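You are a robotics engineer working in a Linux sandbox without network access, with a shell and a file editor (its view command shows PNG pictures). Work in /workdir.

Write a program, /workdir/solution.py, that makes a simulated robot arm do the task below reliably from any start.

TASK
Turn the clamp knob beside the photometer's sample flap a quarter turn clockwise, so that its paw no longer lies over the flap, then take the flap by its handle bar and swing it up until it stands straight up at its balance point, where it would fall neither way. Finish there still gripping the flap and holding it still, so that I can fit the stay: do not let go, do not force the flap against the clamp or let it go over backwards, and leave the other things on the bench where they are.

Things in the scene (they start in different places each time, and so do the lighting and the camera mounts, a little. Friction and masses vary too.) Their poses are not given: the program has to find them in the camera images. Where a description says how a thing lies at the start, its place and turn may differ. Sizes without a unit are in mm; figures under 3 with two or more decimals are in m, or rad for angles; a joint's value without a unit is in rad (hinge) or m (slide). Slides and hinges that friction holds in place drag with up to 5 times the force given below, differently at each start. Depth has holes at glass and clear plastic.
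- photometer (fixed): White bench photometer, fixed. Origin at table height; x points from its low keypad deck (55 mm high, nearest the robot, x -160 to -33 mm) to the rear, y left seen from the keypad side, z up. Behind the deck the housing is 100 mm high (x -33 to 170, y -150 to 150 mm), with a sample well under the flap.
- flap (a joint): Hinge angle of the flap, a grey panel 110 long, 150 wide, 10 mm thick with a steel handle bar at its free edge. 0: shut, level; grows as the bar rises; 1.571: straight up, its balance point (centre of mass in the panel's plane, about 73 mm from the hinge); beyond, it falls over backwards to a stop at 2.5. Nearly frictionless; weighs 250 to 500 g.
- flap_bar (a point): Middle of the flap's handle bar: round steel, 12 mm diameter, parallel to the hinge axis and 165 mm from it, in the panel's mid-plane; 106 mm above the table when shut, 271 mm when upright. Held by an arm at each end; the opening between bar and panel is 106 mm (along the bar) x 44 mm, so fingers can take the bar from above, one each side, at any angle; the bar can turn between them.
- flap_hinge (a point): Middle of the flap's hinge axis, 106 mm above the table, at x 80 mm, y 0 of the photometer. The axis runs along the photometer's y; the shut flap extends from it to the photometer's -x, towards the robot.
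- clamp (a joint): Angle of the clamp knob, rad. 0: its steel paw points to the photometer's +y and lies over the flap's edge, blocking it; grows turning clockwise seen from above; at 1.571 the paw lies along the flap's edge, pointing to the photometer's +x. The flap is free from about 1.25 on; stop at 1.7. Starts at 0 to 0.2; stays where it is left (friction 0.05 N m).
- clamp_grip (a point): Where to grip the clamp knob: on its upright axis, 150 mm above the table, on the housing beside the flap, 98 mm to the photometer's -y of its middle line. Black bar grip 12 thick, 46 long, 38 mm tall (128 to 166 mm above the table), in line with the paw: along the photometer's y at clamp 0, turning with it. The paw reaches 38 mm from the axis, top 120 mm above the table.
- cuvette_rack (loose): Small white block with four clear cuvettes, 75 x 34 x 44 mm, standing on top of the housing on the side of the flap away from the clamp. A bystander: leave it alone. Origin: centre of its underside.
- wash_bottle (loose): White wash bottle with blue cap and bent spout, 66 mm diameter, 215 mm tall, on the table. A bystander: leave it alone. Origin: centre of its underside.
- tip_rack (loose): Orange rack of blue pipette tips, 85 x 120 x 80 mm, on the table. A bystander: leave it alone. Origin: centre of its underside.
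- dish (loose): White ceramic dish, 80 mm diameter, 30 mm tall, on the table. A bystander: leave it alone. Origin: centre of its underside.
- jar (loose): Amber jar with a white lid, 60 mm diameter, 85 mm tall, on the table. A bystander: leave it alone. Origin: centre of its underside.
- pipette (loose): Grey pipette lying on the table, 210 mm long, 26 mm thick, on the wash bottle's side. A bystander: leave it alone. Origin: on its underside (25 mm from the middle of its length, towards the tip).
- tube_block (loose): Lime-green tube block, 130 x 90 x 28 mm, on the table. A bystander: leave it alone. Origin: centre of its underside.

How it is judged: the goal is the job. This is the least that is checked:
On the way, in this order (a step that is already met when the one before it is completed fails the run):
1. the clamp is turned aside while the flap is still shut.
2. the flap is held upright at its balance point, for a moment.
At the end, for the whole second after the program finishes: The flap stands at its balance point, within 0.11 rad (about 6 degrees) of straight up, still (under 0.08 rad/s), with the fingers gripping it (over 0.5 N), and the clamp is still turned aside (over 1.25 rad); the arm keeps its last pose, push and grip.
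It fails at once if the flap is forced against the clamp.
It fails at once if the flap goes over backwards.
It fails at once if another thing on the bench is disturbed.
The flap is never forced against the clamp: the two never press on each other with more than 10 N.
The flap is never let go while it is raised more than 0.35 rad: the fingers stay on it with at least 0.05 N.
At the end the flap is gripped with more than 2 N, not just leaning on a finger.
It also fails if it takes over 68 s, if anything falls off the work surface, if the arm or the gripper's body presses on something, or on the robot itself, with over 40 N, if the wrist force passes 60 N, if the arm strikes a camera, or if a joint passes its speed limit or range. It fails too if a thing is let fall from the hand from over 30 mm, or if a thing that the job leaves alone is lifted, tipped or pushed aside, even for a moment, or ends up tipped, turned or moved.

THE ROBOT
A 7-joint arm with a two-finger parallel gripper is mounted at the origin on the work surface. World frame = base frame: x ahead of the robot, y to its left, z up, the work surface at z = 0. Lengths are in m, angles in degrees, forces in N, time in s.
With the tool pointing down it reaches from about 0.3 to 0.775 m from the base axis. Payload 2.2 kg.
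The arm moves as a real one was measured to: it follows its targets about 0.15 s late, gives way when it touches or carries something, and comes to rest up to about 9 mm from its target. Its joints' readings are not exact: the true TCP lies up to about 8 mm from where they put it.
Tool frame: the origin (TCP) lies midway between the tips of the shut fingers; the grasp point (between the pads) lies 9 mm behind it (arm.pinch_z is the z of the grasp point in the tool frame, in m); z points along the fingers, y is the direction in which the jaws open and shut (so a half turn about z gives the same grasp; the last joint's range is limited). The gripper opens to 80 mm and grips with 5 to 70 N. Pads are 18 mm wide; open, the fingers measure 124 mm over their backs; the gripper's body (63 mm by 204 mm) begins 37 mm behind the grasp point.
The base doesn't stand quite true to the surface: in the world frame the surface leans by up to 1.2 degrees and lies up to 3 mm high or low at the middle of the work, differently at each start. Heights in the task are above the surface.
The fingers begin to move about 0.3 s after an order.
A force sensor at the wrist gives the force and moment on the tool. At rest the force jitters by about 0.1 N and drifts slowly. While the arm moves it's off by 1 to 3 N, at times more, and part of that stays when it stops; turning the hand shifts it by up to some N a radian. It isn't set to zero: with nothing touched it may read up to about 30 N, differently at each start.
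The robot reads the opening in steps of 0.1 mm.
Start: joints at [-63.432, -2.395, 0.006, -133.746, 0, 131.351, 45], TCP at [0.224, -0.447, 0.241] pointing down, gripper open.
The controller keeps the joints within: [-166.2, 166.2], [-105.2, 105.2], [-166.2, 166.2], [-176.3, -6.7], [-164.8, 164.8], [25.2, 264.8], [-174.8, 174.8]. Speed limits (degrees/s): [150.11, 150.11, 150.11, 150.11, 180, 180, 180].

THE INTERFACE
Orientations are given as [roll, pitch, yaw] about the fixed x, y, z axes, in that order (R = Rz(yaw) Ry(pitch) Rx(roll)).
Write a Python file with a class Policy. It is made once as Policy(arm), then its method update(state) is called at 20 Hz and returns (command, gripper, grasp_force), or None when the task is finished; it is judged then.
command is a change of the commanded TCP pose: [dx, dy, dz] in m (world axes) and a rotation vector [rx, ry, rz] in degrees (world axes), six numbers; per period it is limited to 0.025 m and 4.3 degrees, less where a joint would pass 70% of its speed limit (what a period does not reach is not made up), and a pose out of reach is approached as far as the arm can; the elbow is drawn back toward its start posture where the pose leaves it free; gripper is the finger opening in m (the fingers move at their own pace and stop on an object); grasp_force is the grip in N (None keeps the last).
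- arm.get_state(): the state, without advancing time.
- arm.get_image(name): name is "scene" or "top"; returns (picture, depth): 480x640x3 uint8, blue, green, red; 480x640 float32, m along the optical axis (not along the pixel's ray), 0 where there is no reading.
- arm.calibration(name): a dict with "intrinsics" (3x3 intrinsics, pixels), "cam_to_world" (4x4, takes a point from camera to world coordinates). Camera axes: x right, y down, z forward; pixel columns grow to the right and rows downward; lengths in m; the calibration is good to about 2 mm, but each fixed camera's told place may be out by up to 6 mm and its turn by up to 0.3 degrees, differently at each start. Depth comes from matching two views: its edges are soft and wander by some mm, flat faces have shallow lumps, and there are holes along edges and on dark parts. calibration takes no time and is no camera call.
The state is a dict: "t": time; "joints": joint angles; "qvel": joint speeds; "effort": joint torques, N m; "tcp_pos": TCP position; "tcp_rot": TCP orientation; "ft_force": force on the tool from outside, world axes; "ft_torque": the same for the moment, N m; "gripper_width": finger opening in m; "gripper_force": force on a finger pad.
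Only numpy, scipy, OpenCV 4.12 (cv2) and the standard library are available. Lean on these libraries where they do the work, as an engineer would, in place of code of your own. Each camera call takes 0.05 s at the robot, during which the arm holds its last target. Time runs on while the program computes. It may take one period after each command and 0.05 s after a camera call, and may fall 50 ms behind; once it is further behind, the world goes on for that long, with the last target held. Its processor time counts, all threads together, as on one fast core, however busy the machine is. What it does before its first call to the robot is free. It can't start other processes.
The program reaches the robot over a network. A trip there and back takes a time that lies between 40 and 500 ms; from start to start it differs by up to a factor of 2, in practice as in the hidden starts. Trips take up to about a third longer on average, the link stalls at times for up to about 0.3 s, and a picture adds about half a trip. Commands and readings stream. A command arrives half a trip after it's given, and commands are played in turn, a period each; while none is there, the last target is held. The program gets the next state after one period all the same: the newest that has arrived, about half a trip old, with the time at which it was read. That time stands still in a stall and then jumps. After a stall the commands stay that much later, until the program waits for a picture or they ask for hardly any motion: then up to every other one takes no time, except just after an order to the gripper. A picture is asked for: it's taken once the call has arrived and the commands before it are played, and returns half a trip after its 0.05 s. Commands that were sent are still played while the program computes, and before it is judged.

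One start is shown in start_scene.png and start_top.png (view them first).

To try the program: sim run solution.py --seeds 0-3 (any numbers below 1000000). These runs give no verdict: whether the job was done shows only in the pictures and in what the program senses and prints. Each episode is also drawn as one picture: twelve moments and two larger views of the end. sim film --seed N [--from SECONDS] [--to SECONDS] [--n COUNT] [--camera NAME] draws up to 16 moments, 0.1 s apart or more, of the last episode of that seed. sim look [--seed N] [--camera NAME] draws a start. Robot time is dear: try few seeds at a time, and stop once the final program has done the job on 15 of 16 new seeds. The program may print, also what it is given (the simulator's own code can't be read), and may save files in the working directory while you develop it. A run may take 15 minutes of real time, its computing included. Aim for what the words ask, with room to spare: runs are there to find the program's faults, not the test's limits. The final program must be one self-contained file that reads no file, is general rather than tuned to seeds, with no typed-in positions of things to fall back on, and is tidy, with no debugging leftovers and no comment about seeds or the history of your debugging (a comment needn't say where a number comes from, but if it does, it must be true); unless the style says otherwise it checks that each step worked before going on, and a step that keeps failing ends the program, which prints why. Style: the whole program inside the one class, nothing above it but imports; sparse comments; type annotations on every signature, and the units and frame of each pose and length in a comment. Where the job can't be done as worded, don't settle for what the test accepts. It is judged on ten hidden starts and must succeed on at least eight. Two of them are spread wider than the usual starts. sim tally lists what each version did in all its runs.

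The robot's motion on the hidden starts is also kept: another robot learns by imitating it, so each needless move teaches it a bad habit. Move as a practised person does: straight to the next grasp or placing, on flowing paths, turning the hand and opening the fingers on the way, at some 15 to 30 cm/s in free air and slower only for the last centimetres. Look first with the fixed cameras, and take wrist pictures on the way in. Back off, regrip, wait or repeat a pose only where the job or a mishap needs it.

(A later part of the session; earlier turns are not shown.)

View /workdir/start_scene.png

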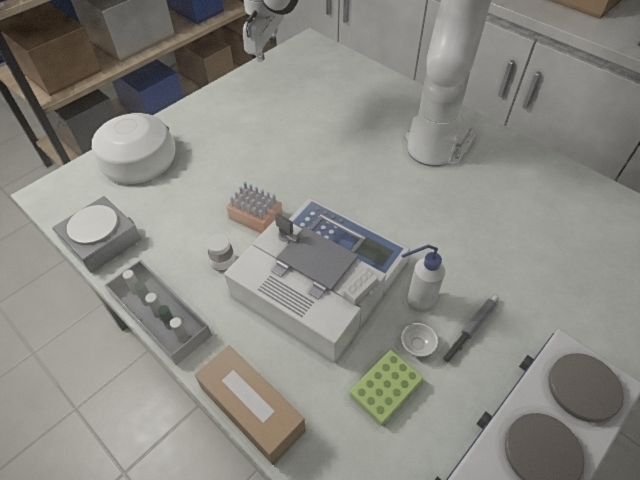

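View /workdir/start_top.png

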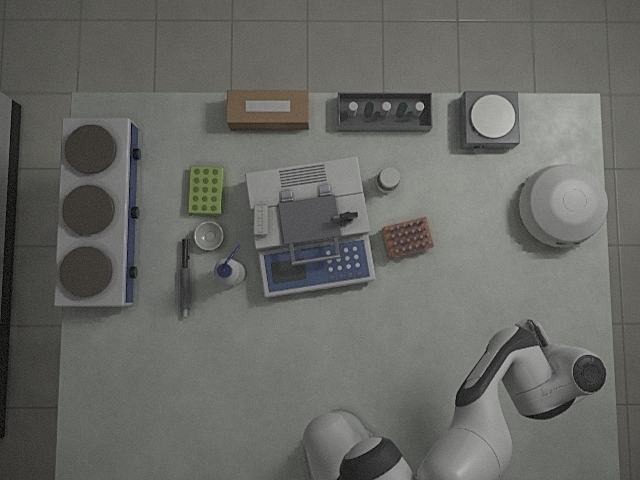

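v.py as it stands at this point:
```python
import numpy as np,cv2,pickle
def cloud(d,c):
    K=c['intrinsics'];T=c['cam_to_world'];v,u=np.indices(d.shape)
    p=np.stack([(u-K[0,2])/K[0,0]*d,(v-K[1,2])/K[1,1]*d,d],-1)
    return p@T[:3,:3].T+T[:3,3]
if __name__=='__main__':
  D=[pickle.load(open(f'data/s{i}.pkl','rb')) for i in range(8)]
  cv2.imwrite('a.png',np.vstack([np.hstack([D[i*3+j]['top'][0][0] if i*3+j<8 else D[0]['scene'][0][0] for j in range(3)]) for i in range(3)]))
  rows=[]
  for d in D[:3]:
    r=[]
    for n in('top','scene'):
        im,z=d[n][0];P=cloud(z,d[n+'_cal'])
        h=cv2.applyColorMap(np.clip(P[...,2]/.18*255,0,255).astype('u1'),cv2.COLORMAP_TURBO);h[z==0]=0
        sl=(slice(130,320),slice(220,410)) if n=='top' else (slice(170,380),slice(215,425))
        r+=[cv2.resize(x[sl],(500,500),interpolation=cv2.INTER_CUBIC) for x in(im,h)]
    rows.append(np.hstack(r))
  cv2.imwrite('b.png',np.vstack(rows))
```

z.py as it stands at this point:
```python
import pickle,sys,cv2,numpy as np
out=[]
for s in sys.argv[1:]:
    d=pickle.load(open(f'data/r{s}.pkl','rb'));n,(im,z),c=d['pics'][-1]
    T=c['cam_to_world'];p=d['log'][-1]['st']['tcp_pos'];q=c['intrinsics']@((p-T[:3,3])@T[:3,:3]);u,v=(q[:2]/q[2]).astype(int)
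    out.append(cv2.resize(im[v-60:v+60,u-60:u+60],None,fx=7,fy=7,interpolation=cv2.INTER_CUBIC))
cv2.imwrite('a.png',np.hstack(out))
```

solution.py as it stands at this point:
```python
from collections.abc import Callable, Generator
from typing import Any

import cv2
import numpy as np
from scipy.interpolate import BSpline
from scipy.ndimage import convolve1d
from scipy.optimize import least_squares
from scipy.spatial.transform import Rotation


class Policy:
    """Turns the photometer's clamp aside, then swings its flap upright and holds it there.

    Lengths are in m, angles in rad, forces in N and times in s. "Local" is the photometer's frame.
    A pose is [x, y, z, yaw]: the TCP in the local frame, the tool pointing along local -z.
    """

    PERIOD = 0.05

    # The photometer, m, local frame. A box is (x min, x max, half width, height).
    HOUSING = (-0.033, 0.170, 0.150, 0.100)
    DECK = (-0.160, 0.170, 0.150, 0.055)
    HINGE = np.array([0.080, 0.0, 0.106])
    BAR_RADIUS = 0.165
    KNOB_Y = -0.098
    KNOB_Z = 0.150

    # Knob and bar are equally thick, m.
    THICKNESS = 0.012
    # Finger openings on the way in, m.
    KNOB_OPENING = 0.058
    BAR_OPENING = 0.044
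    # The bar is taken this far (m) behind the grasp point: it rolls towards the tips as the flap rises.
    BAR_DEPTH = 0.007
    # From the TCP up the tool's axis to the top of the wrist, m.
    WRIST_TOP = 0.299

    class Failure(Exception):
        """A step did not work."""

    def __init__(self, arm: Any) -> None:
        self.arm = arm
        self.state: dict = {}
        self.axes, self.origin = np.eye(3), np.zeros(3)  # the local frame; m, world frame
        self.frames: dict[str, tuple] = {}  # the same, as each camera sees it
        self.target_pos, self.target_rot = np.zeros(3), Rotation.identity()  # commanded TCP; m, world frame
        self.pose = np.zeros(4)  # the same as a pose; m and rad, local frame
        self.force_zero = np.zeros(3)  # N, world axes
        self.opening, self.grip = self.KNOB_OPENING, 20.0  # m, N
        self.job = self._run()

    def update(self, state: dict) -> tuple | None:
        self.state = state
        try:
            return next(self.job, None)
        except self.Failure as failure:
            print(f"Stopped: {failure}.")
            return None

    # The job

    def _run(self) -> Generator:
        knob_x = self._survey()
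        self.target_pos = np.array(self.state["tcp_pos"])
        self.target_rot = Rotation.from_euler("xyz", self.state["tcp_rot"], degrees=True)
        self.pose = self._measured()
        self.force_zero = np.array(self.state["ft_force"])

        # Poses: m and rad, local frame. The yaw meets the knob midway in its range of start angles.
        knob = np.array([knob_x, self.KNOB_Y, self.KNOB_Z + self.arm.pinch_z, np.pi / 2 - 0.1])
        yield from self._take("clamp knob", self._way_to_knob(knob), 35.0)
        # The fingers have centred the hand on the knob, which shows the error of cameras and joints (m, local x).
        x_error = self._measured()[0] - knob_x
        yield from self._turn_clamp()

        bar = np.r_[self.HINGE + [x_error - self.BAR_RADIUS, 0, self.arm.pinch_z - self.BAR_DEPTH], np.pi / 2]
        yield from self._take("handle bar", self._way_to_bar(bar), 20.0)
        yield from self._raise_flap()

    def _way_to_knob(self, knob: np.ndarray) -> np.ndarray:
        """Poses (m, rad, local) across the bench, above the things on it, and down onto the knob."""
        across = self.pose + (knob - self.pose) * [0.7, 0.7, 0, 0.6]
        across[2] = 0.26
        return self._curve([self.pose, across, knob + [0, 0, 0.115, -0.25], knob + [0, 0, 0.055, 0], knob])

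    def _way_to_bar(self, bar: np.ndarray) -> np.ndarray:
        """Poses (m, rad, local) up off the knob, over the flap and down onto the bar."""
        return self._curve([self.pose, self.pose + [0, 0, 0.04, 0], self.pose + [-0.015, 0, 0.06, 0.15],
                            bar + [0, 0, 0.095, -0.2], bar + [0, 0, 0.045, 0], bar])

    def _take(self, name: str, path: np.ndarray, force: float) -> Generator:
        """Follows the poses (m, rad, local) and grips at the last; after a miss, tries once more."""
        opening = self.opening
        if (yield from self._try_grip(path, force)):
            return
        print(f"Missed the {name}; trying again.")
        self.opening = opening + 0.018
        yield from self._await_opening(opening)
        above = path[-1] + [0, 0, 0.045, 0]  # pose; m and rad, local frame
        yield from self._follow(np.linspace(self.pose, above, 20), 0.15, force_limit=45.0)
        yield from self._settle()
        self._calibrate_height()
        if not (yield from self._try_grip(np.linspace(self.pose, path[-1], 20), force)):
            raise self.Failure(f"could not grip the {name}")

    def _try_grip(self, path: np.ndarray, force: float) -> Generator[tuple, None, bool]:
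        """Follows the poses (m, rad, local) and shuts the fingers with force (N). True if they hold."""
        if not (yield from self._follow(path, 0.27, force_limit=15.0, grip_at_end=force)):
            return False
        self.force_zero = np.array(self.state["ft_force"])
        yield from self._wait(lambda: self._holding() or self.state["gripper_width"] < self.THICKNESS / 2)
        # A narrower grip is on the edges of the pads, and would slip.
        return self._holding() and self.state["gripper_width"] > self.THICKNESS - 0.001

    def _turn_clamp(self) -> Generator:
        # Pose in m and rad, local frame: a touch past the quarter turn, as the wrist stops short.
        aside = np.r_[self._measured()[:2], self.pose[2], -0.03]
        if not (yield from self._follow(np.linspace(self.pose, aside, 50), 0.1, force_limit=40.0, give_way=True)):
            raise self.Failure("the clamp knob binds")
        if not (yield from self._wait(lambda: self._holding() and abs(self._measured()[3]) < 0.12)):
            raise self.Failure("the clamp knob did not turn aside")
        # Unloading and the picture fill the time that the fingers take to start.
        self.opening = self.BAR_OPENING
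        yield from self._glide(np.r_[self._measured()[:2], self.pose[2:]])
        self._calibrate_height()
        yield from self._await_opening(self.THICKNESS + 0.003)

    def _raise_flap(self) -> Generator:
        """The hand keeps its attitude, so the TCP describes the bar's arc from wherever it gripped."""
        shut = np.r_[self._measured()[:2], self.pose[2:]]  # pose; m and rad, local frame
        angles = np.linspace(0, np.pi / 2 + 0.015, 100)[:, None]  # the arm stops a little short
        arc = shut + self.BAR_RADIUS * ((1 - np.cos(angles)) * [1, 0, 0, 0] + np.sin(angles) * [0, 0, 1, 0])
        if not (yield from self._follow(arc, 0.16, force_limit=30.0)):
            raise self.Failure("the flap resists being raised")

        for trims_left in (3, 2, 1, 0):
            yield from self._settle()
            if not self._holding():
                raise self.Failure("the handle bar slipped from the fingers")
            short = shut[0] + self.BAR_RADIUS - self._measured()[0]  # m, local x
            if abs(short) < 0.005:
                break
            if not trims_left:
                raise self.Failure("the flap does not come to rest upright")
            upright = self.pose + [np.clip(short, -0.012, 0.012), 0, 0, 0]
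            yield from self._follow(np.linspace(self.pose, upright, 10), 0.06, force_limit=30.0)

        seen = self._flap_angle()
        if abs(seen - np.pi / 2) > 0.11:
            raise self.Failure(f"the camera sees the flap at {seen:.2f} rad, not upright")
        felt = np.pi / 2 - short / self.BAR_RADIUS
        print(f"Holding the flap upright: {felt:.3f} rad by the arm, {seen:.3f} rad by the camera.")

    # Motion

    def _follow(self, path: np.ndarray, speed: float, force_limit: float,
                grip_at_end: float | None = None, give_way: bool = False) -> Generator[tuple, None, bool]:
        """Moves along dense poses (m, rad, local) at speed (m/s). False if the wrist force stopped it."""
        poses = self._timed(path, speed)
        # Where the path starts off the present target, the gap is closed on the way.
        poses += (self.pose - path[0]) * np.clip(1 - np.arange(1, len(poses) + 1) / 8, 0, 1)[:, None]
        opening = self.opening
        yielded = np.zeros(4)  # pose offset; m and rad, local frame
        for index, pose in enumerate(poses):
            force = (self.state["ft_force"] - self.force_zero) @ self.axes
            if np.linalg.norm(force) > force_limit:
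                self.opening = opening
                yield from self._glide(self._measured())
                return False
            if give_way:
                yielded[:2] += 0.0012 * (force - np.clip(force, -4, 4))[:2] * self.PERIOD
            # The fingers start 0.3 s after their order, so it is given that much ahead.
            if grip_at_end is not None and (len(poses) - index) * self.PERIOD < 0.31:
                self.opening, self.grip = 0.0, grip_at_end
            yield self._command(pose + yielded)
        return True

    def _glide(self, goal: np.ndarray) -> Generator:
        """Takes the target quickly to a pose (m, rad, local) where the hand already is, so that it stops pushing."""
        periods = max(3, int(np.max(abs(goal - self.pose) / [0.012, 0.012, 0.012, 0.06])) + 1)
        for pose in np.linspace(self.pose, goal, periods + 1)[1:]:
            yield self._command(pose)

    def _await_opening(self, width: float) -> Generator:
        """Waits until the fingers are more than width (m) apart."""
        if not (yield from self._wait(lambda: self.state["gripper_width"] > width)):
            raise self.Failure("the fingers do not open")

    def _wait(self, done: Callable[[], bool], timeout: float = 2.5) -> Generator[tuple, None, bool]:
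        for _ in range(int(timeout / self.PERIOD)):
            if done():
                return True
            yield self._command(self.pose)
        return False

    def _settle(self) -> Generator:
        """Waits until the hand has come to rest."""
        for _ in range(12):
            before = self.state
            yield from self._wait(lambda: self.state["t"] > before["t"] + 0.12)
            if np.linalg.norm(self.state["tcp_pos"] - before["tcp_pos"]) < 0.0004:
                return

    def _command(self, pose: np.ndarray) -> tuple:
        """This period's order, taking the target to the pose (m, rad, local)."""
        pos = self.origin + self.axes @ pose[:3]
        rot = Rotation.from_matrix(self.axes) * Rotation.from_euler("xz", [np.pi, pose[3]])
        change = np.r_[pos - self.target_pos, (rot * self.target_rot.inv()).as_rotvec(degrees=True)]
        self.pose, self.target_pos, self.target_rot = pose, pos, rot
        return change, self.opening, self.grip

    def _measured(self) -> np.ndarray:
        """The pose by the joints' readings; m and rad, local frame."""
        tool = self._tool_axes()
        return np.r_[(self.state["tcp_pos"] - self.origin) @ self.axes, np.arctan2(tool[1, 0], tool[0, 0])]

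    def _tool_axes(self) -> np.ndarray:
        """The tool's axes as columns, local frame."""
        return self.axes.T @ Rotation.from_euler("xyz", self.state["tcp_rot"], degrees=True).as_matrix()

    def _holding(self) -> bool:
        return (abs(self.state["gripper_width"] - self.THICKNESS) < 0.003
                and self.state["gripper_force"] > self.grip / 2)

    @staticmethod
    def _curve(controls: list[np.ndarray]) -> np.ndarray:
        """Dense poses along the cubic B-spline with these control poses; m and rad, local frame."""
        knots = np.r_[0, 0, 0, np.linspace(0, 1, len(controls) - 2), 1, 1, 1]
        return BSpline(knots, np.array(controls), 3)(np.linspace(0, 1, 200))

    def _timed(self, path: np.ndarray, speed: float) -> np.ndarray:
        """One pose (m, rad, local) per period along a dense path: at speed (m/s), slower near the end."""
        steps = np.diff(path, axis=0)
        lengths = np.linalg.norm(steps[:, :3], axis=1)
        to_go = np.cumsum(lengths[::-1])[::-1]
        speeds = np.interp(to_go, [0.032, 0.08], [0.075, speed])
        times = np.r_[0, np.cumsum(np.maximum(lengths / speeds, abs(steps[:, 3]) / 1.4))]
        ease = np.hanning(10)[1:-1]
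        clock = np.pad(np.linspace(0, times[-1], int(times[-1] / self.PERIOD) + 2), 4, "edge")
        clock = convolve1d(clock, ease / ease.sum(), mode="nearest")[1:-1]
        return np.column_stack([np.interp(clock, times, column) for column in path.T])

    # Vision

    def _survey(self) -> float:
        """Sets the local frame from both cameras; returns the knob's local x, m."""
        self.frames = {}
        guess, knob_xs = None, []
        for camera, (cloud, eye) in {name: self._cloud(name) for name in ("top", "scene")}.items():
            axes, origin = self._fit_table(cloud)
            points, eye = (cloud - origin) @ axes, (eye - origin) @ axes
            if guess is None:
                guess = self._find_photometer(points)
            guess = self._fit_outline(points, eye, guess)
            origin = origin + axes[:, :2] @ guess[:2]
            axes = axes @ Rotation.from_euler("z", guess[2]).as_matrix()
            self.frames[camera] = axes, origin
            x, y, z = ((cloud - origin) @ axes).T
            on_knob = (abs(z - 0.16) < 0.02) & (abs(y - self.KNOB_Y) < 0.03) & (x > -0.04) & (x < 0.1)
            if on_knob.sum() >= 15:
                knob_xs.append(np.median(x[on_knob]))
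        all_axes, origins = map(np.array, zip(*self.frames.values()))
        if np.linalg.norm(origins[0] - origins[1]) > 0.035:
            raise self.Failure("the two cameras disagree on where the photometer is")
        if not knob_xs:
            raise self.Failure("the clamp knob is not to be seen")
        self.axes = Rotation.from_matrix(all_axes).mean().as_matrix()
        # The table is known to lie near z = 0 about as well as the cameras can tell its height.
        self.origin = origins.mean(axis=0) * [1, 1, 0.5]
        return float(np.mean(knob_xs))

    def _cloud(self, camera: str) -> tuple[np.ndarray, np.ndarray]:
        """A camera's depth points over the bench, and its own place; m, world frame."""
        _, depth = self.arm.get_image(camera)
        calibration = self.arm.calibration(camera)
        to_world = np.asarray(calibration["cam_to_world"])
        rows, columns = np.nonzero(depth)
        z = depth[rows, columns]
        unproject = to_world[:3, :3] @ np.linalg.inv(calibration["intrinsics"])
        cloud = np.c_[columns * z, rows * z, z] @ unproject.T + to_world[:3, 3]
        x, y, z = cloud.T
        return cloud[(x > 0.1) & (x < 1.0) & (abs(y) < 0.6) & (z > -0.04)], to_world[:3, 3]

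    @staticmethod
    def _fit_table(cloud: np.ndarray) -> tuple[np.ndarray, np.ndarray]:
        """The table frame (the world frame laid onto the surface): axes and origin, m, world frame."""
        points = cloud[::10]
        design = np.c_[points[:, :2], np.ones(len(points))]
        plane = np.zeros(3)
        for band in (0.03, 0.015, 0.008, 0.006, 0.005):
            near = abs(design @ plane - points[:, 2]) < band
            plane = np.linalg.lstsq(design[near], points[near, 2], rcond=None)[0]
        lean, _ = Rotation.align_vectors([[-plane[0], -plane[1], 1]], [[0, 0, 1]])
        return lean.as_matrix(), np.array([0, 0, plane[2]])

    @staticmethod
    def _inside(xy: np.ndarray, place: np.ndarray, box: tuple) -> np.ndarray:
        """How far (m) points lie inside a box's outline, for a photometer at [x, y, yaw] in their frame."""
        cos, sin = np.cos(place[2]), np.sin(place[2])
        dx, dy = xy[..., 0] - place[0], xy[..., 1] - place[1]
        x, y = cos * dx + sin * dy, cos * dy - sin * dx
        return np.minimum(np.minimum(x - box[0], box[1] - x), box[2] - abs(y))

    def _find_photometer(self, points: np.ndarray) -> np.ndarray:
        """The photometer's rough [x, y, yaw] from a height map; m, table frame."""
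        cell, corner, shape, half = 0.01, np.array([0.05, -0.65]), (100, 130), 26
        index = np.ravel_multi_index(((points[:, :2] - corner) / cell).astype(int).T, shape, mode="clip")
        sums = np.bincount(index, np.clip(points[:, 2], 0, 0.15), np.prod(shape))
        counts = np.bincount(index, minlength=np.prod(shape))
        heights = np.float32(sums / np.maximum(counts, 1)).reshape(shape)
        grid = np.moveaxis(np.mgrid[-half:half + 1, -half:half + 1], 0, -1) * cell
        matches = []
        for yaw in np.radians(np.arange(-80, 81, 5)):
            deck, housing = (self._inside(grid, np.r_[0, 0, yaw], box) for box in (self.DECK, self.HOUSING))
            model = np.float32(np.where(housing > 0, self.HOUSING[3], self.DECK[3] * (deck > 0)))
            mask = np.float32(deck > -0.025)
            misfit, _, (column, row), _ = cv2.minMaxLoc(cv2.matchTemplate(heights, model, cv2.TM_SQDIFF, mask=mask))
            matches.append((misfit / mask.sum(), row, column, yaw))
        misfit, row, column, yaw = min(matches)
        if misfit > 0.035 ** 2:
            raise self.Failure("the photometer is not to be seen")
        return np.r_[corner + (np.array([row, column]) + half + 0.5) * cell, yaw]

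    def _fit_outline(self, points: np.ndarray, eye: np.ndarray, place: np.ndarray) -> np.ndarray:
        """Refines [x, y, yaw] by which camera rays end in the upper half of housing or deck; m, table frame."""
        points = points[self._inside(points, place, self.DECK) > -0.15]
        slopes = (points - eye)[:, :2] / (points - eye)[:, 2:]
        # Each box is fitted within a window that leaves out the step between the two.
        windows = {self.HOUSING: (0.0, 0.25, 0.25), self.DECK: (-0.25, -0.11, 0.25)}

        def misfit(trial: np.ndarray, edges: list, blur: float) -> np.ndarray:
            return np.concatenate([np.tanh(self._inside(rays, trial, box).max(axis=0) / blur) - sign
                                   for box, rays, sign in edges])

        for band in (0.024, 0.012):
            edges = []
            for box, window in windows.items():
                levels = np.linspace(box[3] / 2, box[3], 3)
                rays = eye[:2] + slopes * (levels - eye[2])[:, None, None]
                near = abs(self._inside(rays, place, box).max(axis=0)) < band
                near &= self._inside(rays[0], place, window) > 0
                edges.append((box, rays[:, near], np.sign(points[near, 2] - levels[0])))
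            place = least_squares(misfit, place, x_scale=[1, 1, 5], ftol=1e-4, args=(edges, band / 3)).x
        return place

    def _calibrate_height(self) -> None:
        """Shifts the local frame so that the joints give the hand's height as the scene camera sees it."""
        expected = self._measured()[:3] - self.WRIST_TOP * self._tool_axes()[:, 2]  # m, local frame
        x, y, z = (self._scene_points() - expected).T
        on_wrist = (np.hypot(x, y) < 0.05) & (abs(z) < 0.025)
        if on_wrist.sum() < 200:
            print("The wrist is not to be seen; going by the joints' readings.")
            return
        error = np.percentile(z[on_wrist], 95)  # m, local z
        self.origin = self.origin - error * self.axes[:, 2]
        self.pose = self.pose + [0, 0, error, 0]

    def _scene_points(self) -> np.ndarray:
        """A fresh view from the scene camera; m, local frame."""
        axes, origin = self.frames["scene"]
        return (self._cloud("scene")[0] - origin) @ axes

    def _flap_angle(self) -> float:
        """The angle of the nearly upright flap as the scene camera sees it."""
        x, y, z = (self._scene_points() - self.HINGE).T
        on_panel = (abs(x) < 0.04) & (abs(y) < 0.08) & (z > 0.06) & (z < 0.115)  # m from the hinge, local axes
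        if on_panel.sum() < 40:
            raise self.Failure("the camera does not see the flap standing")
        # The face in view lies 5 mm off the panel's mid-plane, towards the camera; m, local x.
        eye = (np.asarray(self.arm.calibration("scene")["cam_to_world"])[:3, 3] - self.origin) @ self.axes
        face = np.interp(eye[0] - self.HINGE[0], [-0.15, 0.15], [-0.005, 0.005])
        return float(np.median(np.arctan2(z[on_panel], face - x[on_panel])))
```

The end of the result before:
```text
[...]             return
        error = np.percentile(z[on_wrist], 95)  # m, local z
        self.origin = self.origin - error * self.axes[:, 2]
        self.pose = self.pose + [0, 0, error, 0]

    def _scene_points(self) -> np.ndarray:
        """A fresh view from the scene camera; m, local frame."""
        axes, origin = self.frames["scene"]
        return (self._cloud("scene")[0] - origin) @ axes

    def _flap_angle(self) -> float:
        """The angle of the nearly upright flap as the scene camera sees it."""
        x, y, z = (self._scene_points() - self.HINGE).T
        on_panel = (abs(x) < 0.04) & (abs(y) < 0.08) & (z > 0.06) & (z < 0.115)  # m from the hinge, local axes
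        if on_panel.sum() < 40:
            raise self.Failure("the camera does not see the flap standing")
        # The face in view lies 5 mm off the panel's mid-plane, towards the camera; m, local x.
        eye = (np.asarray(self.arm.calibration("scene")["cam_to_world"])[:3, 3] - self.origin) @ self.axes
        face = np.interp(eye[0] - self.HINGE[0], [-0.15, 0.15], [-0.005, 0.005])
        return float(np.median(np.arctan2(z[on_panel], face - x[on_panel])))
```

```bash
cd /workdir; sed -i '/^        self.frames = {}$/d; s/^        across\[2\] = 0.26$/        across[2] = 0.26  # m, local z/' solution.py
cat > by.py <<'E'
import pickle,numpy as np,cv2
from v import cloud
cols=[]
for s in range(100,106):
    d=pickle.load(open(f'data/r{s}.pkl','rb'));a=d['pics'][0][1][0];n,(b,z),c=d['pics'][-2];R,o=d['frames']['top']
    L=((cloud(z,c)-o)@R)[z>0];kn=L[(L[:,2]>.145)&(L[:,2]<.175)&(abs(L[:,1]+.103)<.02)&(abs(L[:,0]-.02)<.06)]
    V=np.linalg.eigh(np.cov(kn[:,:2].T))[1] if len(kn)>5 else np.eye(2)*np.nan
    q=np.array([l['st']['joints'] for l in d['log']])
    print(s,len(kn),'knob %.2f'%(np.arctan2(V[0,1],V[1,1])%np.pi),q.min(0).round(),q.max(0).round())
    cols.append(np.vstack([cv2.resize(x[125:345,150:470],None,fx=1,fy=1) for x in(a,b,cv2.convertScaleAbs(cv2.absdiff(cv2.blur(a,(3,3)),cv2.blur(b,(3,3))),alpha=4))]))
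cv2.imwrite('a.png',np.hstack(cols))
E
python3 by.py
```

View /workdir/a.png

```text
100 85 knob 1.55 [ -63.   -6.   -4. -148.   -5.  124.  -57.] [  -5.   19.   16. -111.    1.  156.   45.]
101 67 knob 1.58 [ -63.  -12.   -1. -152.   -3.  128.  -31.] [   2.    9.   16. -117.    2.  160.   52.]
102 76 knob 1.56 [ -63.  -15.   -2. -150.   -1.  127.  -22.] [  12.    9.   18. -117.    5.  158.   60.]
103 81 knob 1.54 [ -63.   -4.   -5. -135.  -10.  119.  -51.] [ -1.  33.  19. -91.   3. 152.  45.]
104 78 knob 1.43 [ -63.   -3.   -5. -138.   -7.  120.  -54.] [ -7.  25.  18. -98.   3. 152.  45.]
105 81 knob 1.50 [ -63.  -12.   -2. -150.   -5.  124.  -54.] [  11.   17.   19. -112.    2.  156.   45.]
```

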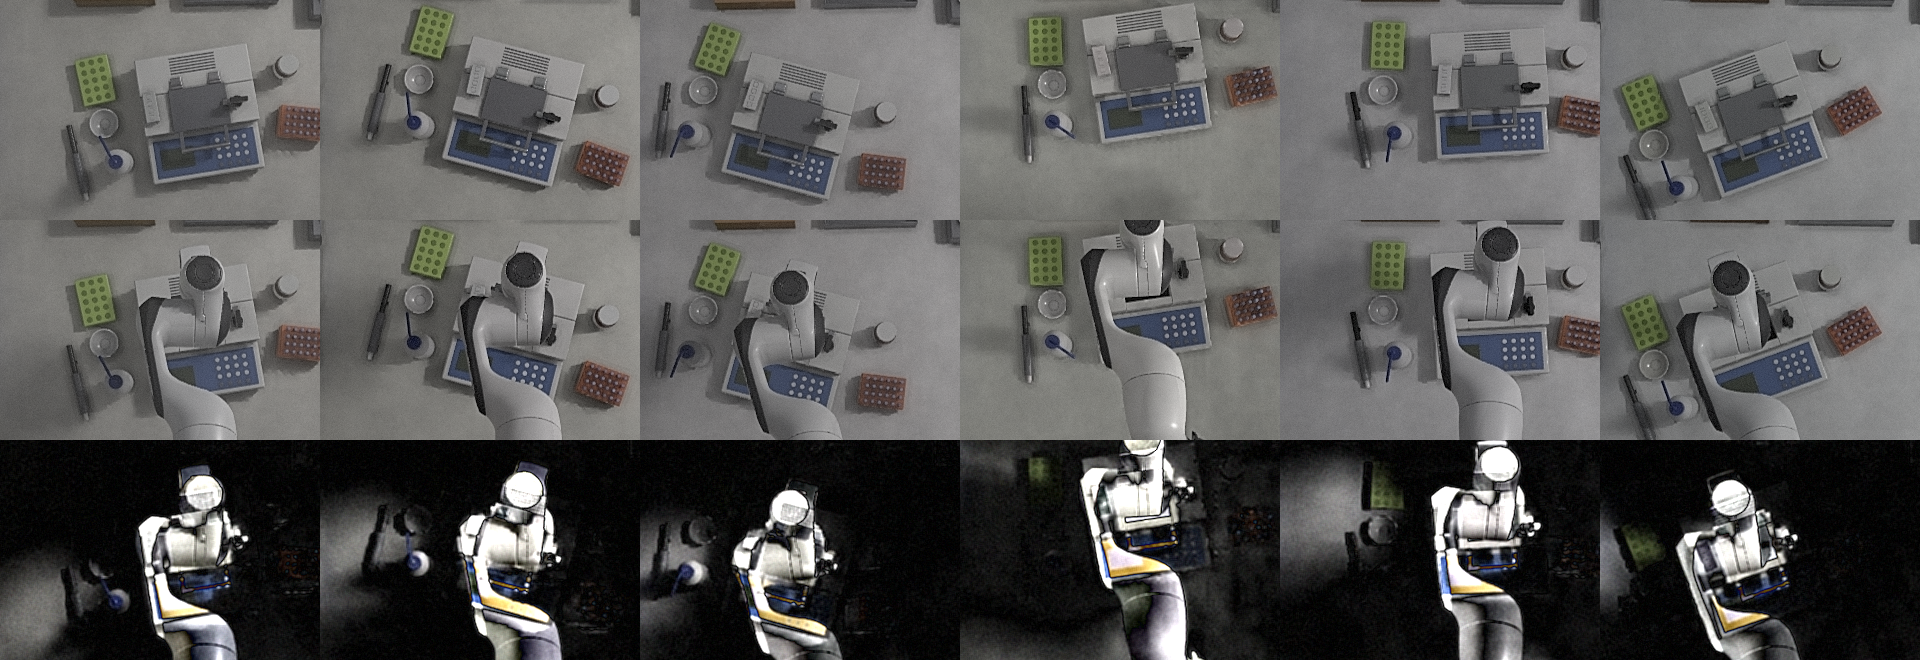

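```bash
cd /workdir; sim run solution.py --seeds 2000-2007 > o1.txt; grep -v -E "drawn|printed" o1.txt; if ! grep -qE "Stopped|Missed" o1.txt; then sim run solution.py --seeds 2008-2015 | grep -v -E "drawn|printed"; fi
python3 - <<'E'
import cv2,glob,numpy as np
I=[cv2.imread(f) for f in sorted(glob.glob('/workdir/pics/film_*_20??.png'),key=lambda f:f[-8:])]
I=[i[695:1085,700:1170] for i in I];print(len(I))
while len(I)%4:I.append(I[0]*0)
cv2.imwrite('/workdir/a.png',np.vstack([np.hstack(I[i:i+4]) for i in range(0,len(I),4)]))
E
sim tally | tail -8
```

View /workdir/a.png

```text
seed 2000: ran (13.33 s, 0.14 s of it while the program computed)
  peaks (forces smoothed over 0.04 s; joint_speed as a share of its limit): {'wrist_N': 11.22, 'joint_speed': 0.41}
    Holding the flap upright: 1.571 rad by the arm, 1.546 rad by the camera.
seed 2001: ran (13.63 s, 0.14 s of it while the program computed)
  peaks (forces smoothed over 0.04 s; joint_speed as a share of its limit): {'wrist_N': 16.88, 'joint_speed': 0.42}
    Holding the flap upright: 1.570 rad by the arm, 1.555 rad by the camera.
seed 2002: ran (12.69 s, 0.13 s of it while the program computed)
  peaks (forces smoothed over 0.04 s; joint_speed as a share of its limit): {'wrist_N': 12.37, 'joint_speed': 0.42}
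    Holding the flap upright: 1.580 rad by the arm, 1.573 rad by the camera.
seed 2003: ran (13.33 s, 0.14 s of it while the program computed)
  peaks (forces smoothed over 0.04 s; joint_speed as a share of its limit): {'wrist_N': 13.8, 'joint_speed': 0.41}
    Holding the flap upright: 1.572 rad by the arm, 1.546 rad by the camera.
seed 2004: ran (13.02 s, 0.14 s of it while the program computed)
  peaks (forces smoothed over 0.04 s; joint_speed as a share of its limit): {'wrist_N': 12.53, 'joint_speed': 0.42}
    Holding the flap upright: 1.578 rad by the arm, 1.549 rad by the camera.
seed 2005: ran (13.38 s, 0.15 s of it while the program computed)
  peaks (forces smoothed over 0.04 s; joint_speed as a share of its limit): {'wrist_N': 12.17, 'joint_speed': 0.41}
    Holding the flap upright: 1.570 rad by the arm, 1.563 rad by the camera.
seed 2006: ran (13.33 s, 0.13 s of it while the program computed)
  peaks (forces smoothed over 0.04 s; joint_speed as a share of its limit): {'wrist_N': 8.06, 'joint_speed': 0.41}
    Holding the flap upright: 1.578 rad by the arm, 1.547 rad by the camera.
seed 2007: ran (13.37 s, 0.12 s of it while the program computed)
  peaks (forces smoothed over 0.04 s; joint_speed as a share of its limit): {'wrist_N': 10.78, 'joint_speed': 0.42}
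    Holding the flap upright: 1.577 rad by the arm, 1.569 rad by the camera.
8 run
seed 2008: ran (13.88 s, 0.13 s of it while the program computed)
  peaks (forces smoothed over 0.04 s; joint_speed as a share of its limit): {'wrist_N': 11.36, 'joint_speed': 0.41}
    Holding the flap upright: 1.572 rad by the arm, 1.567 rad by the camera.
seed 2009: ran (12.97 s, 0.12 s of it while the program computed)
  peaks (forces smoothed over 0.04 s; joint_speed as a share of its limit): {'wrist_N': 16.42, 'joint_speed': 0.41}
    Holding the flap upright: 1.577 rad by the arm, 1.569 rad by the camera.
seed 2010: ran (13.2 s, 0.13 s of it while the program computed)
  peaks (forces smoothed over 0.04 s; joint_speed as a share of its limit): {'wrist_N': 14.94, 'joint_speed': 0.41}
    Holding the flap upright: 1.579 rad by the arm, 1.570 rad by the camera.
seed 2011: ran (13.29 s, 0.13 s of it while the program computed)
  peaks (forces smoothed over 0.04 s; joint_speed as a share of its limit): {'wrist_N': 9.21, 'joint_speed': 0.43}
    Holding the flap upright: 1.579 rad by the arm, 1.537 rad by the camera.
seed 2012: ran (12.93 s, 0.15 s of it while the program computed)
  peaks (forces smoothed over 0.04 s; joint_speed as a share of its limit): {'wrist_N': 11.81, 'joint_speed': 0.41}
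    Holding the flap upright: 1.572 rad by the arm, 1.543 rad by the camera.
seed 2013: ran (13.48 s, 0.13 s of it while the program computed)
  peaks (forces smoothed over 0.04 s; joint_speed as a share of its limit): {'wrist_N': 7.72, 'joint_speed': 0.43}
    Holding the flap upright: 1.573 rad by the arm, 1.552 rad by the camera.
seed 2014: ran (13.57 s, 0.17 s of it while the program computed)
  peaks (forces smoothed over 0.04 s; joint_speed as a share of its limit): {'wrist_N': 9.66, 'joint_speed': 0.4}
    Holding the flap upright: 1.569 rad by the arm, 1.547 rad by the camera.
seed 2015: ran (13.59 s, 0.13 s of it while the program computed)
  peaks (forces smoothed over 0.04 s; joint_speed as a share of its limit): {'wrist_N': 12.03, 'joint_speed': 0.43}
    Holding the flap upright: 1.572 rad by the arm, 1.543 rad by the camera.
8 run
16
version 4, dev.py: 6 runs, on seeds 0-5; peak wrist force 10 N, highest fall 0 mm, largest shift of a thing to be left alone 0 mm
version 5, dev.py: 4 runs, on seeds 1-4; peak wrist force 14 N, highest fall 0 mm, largest shift of a thing to be left alone 0 mm
version 6, dev.py: 1 runs, on seeds 3; peak wrist force 10 N, highest fall 0 mm, largest shift of a thing to be left alone 0 mm
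version 7, dev.py: 1 runs, on seeds 3; peak wrist force 10 N, highest fall 0 mm, largest shift of a thing to be left alone 0 mm
version 8, dev.py: 1 runs, on seeds 1; peak wrist force 14 N, highest fall 0 mm, largest shift of a thing to be left alone 0 mm
version 9, dev.py: 1 runs, on seeds 5; peak wrist force 38 N, highest fall 0 mm, largest shift of a thing to be left alone 0 mm
version 10, dev.py: 6 runs, on seeds 100-105; peak wrist force 12 N, highest fall 0 mm, largest shift of a thing to be left alone 0 mm
version 11, solution.py as it stands: 16 runs, on seeds 2000-2015; peak wrist force 17 N, highest fall 0 mm, largest shift of a thing to be left alone 0 mm
```

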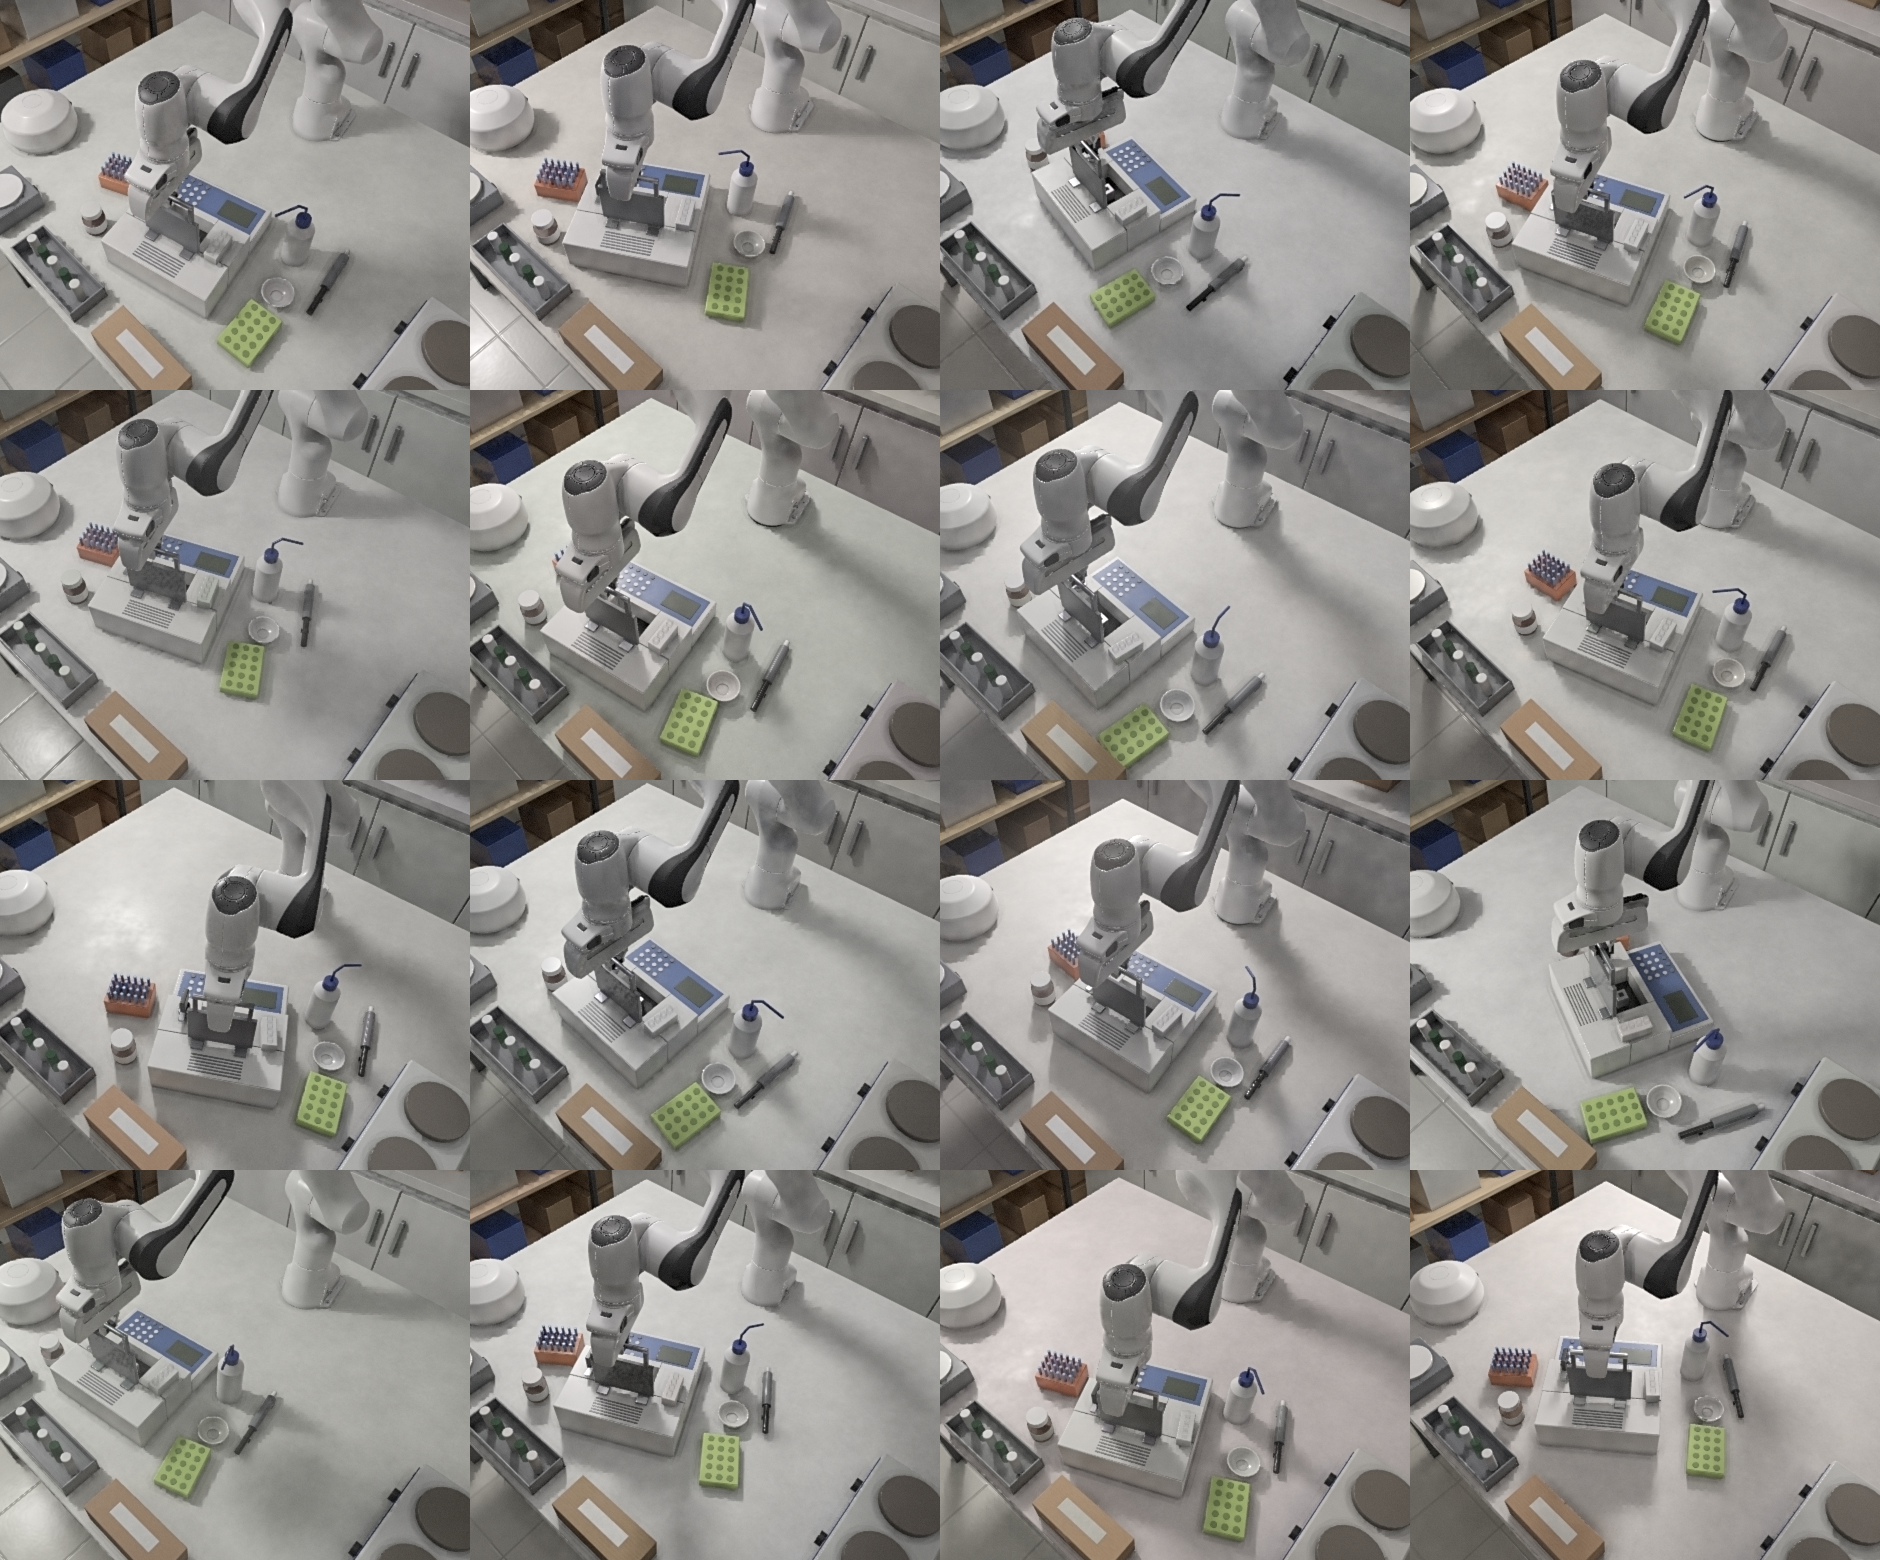

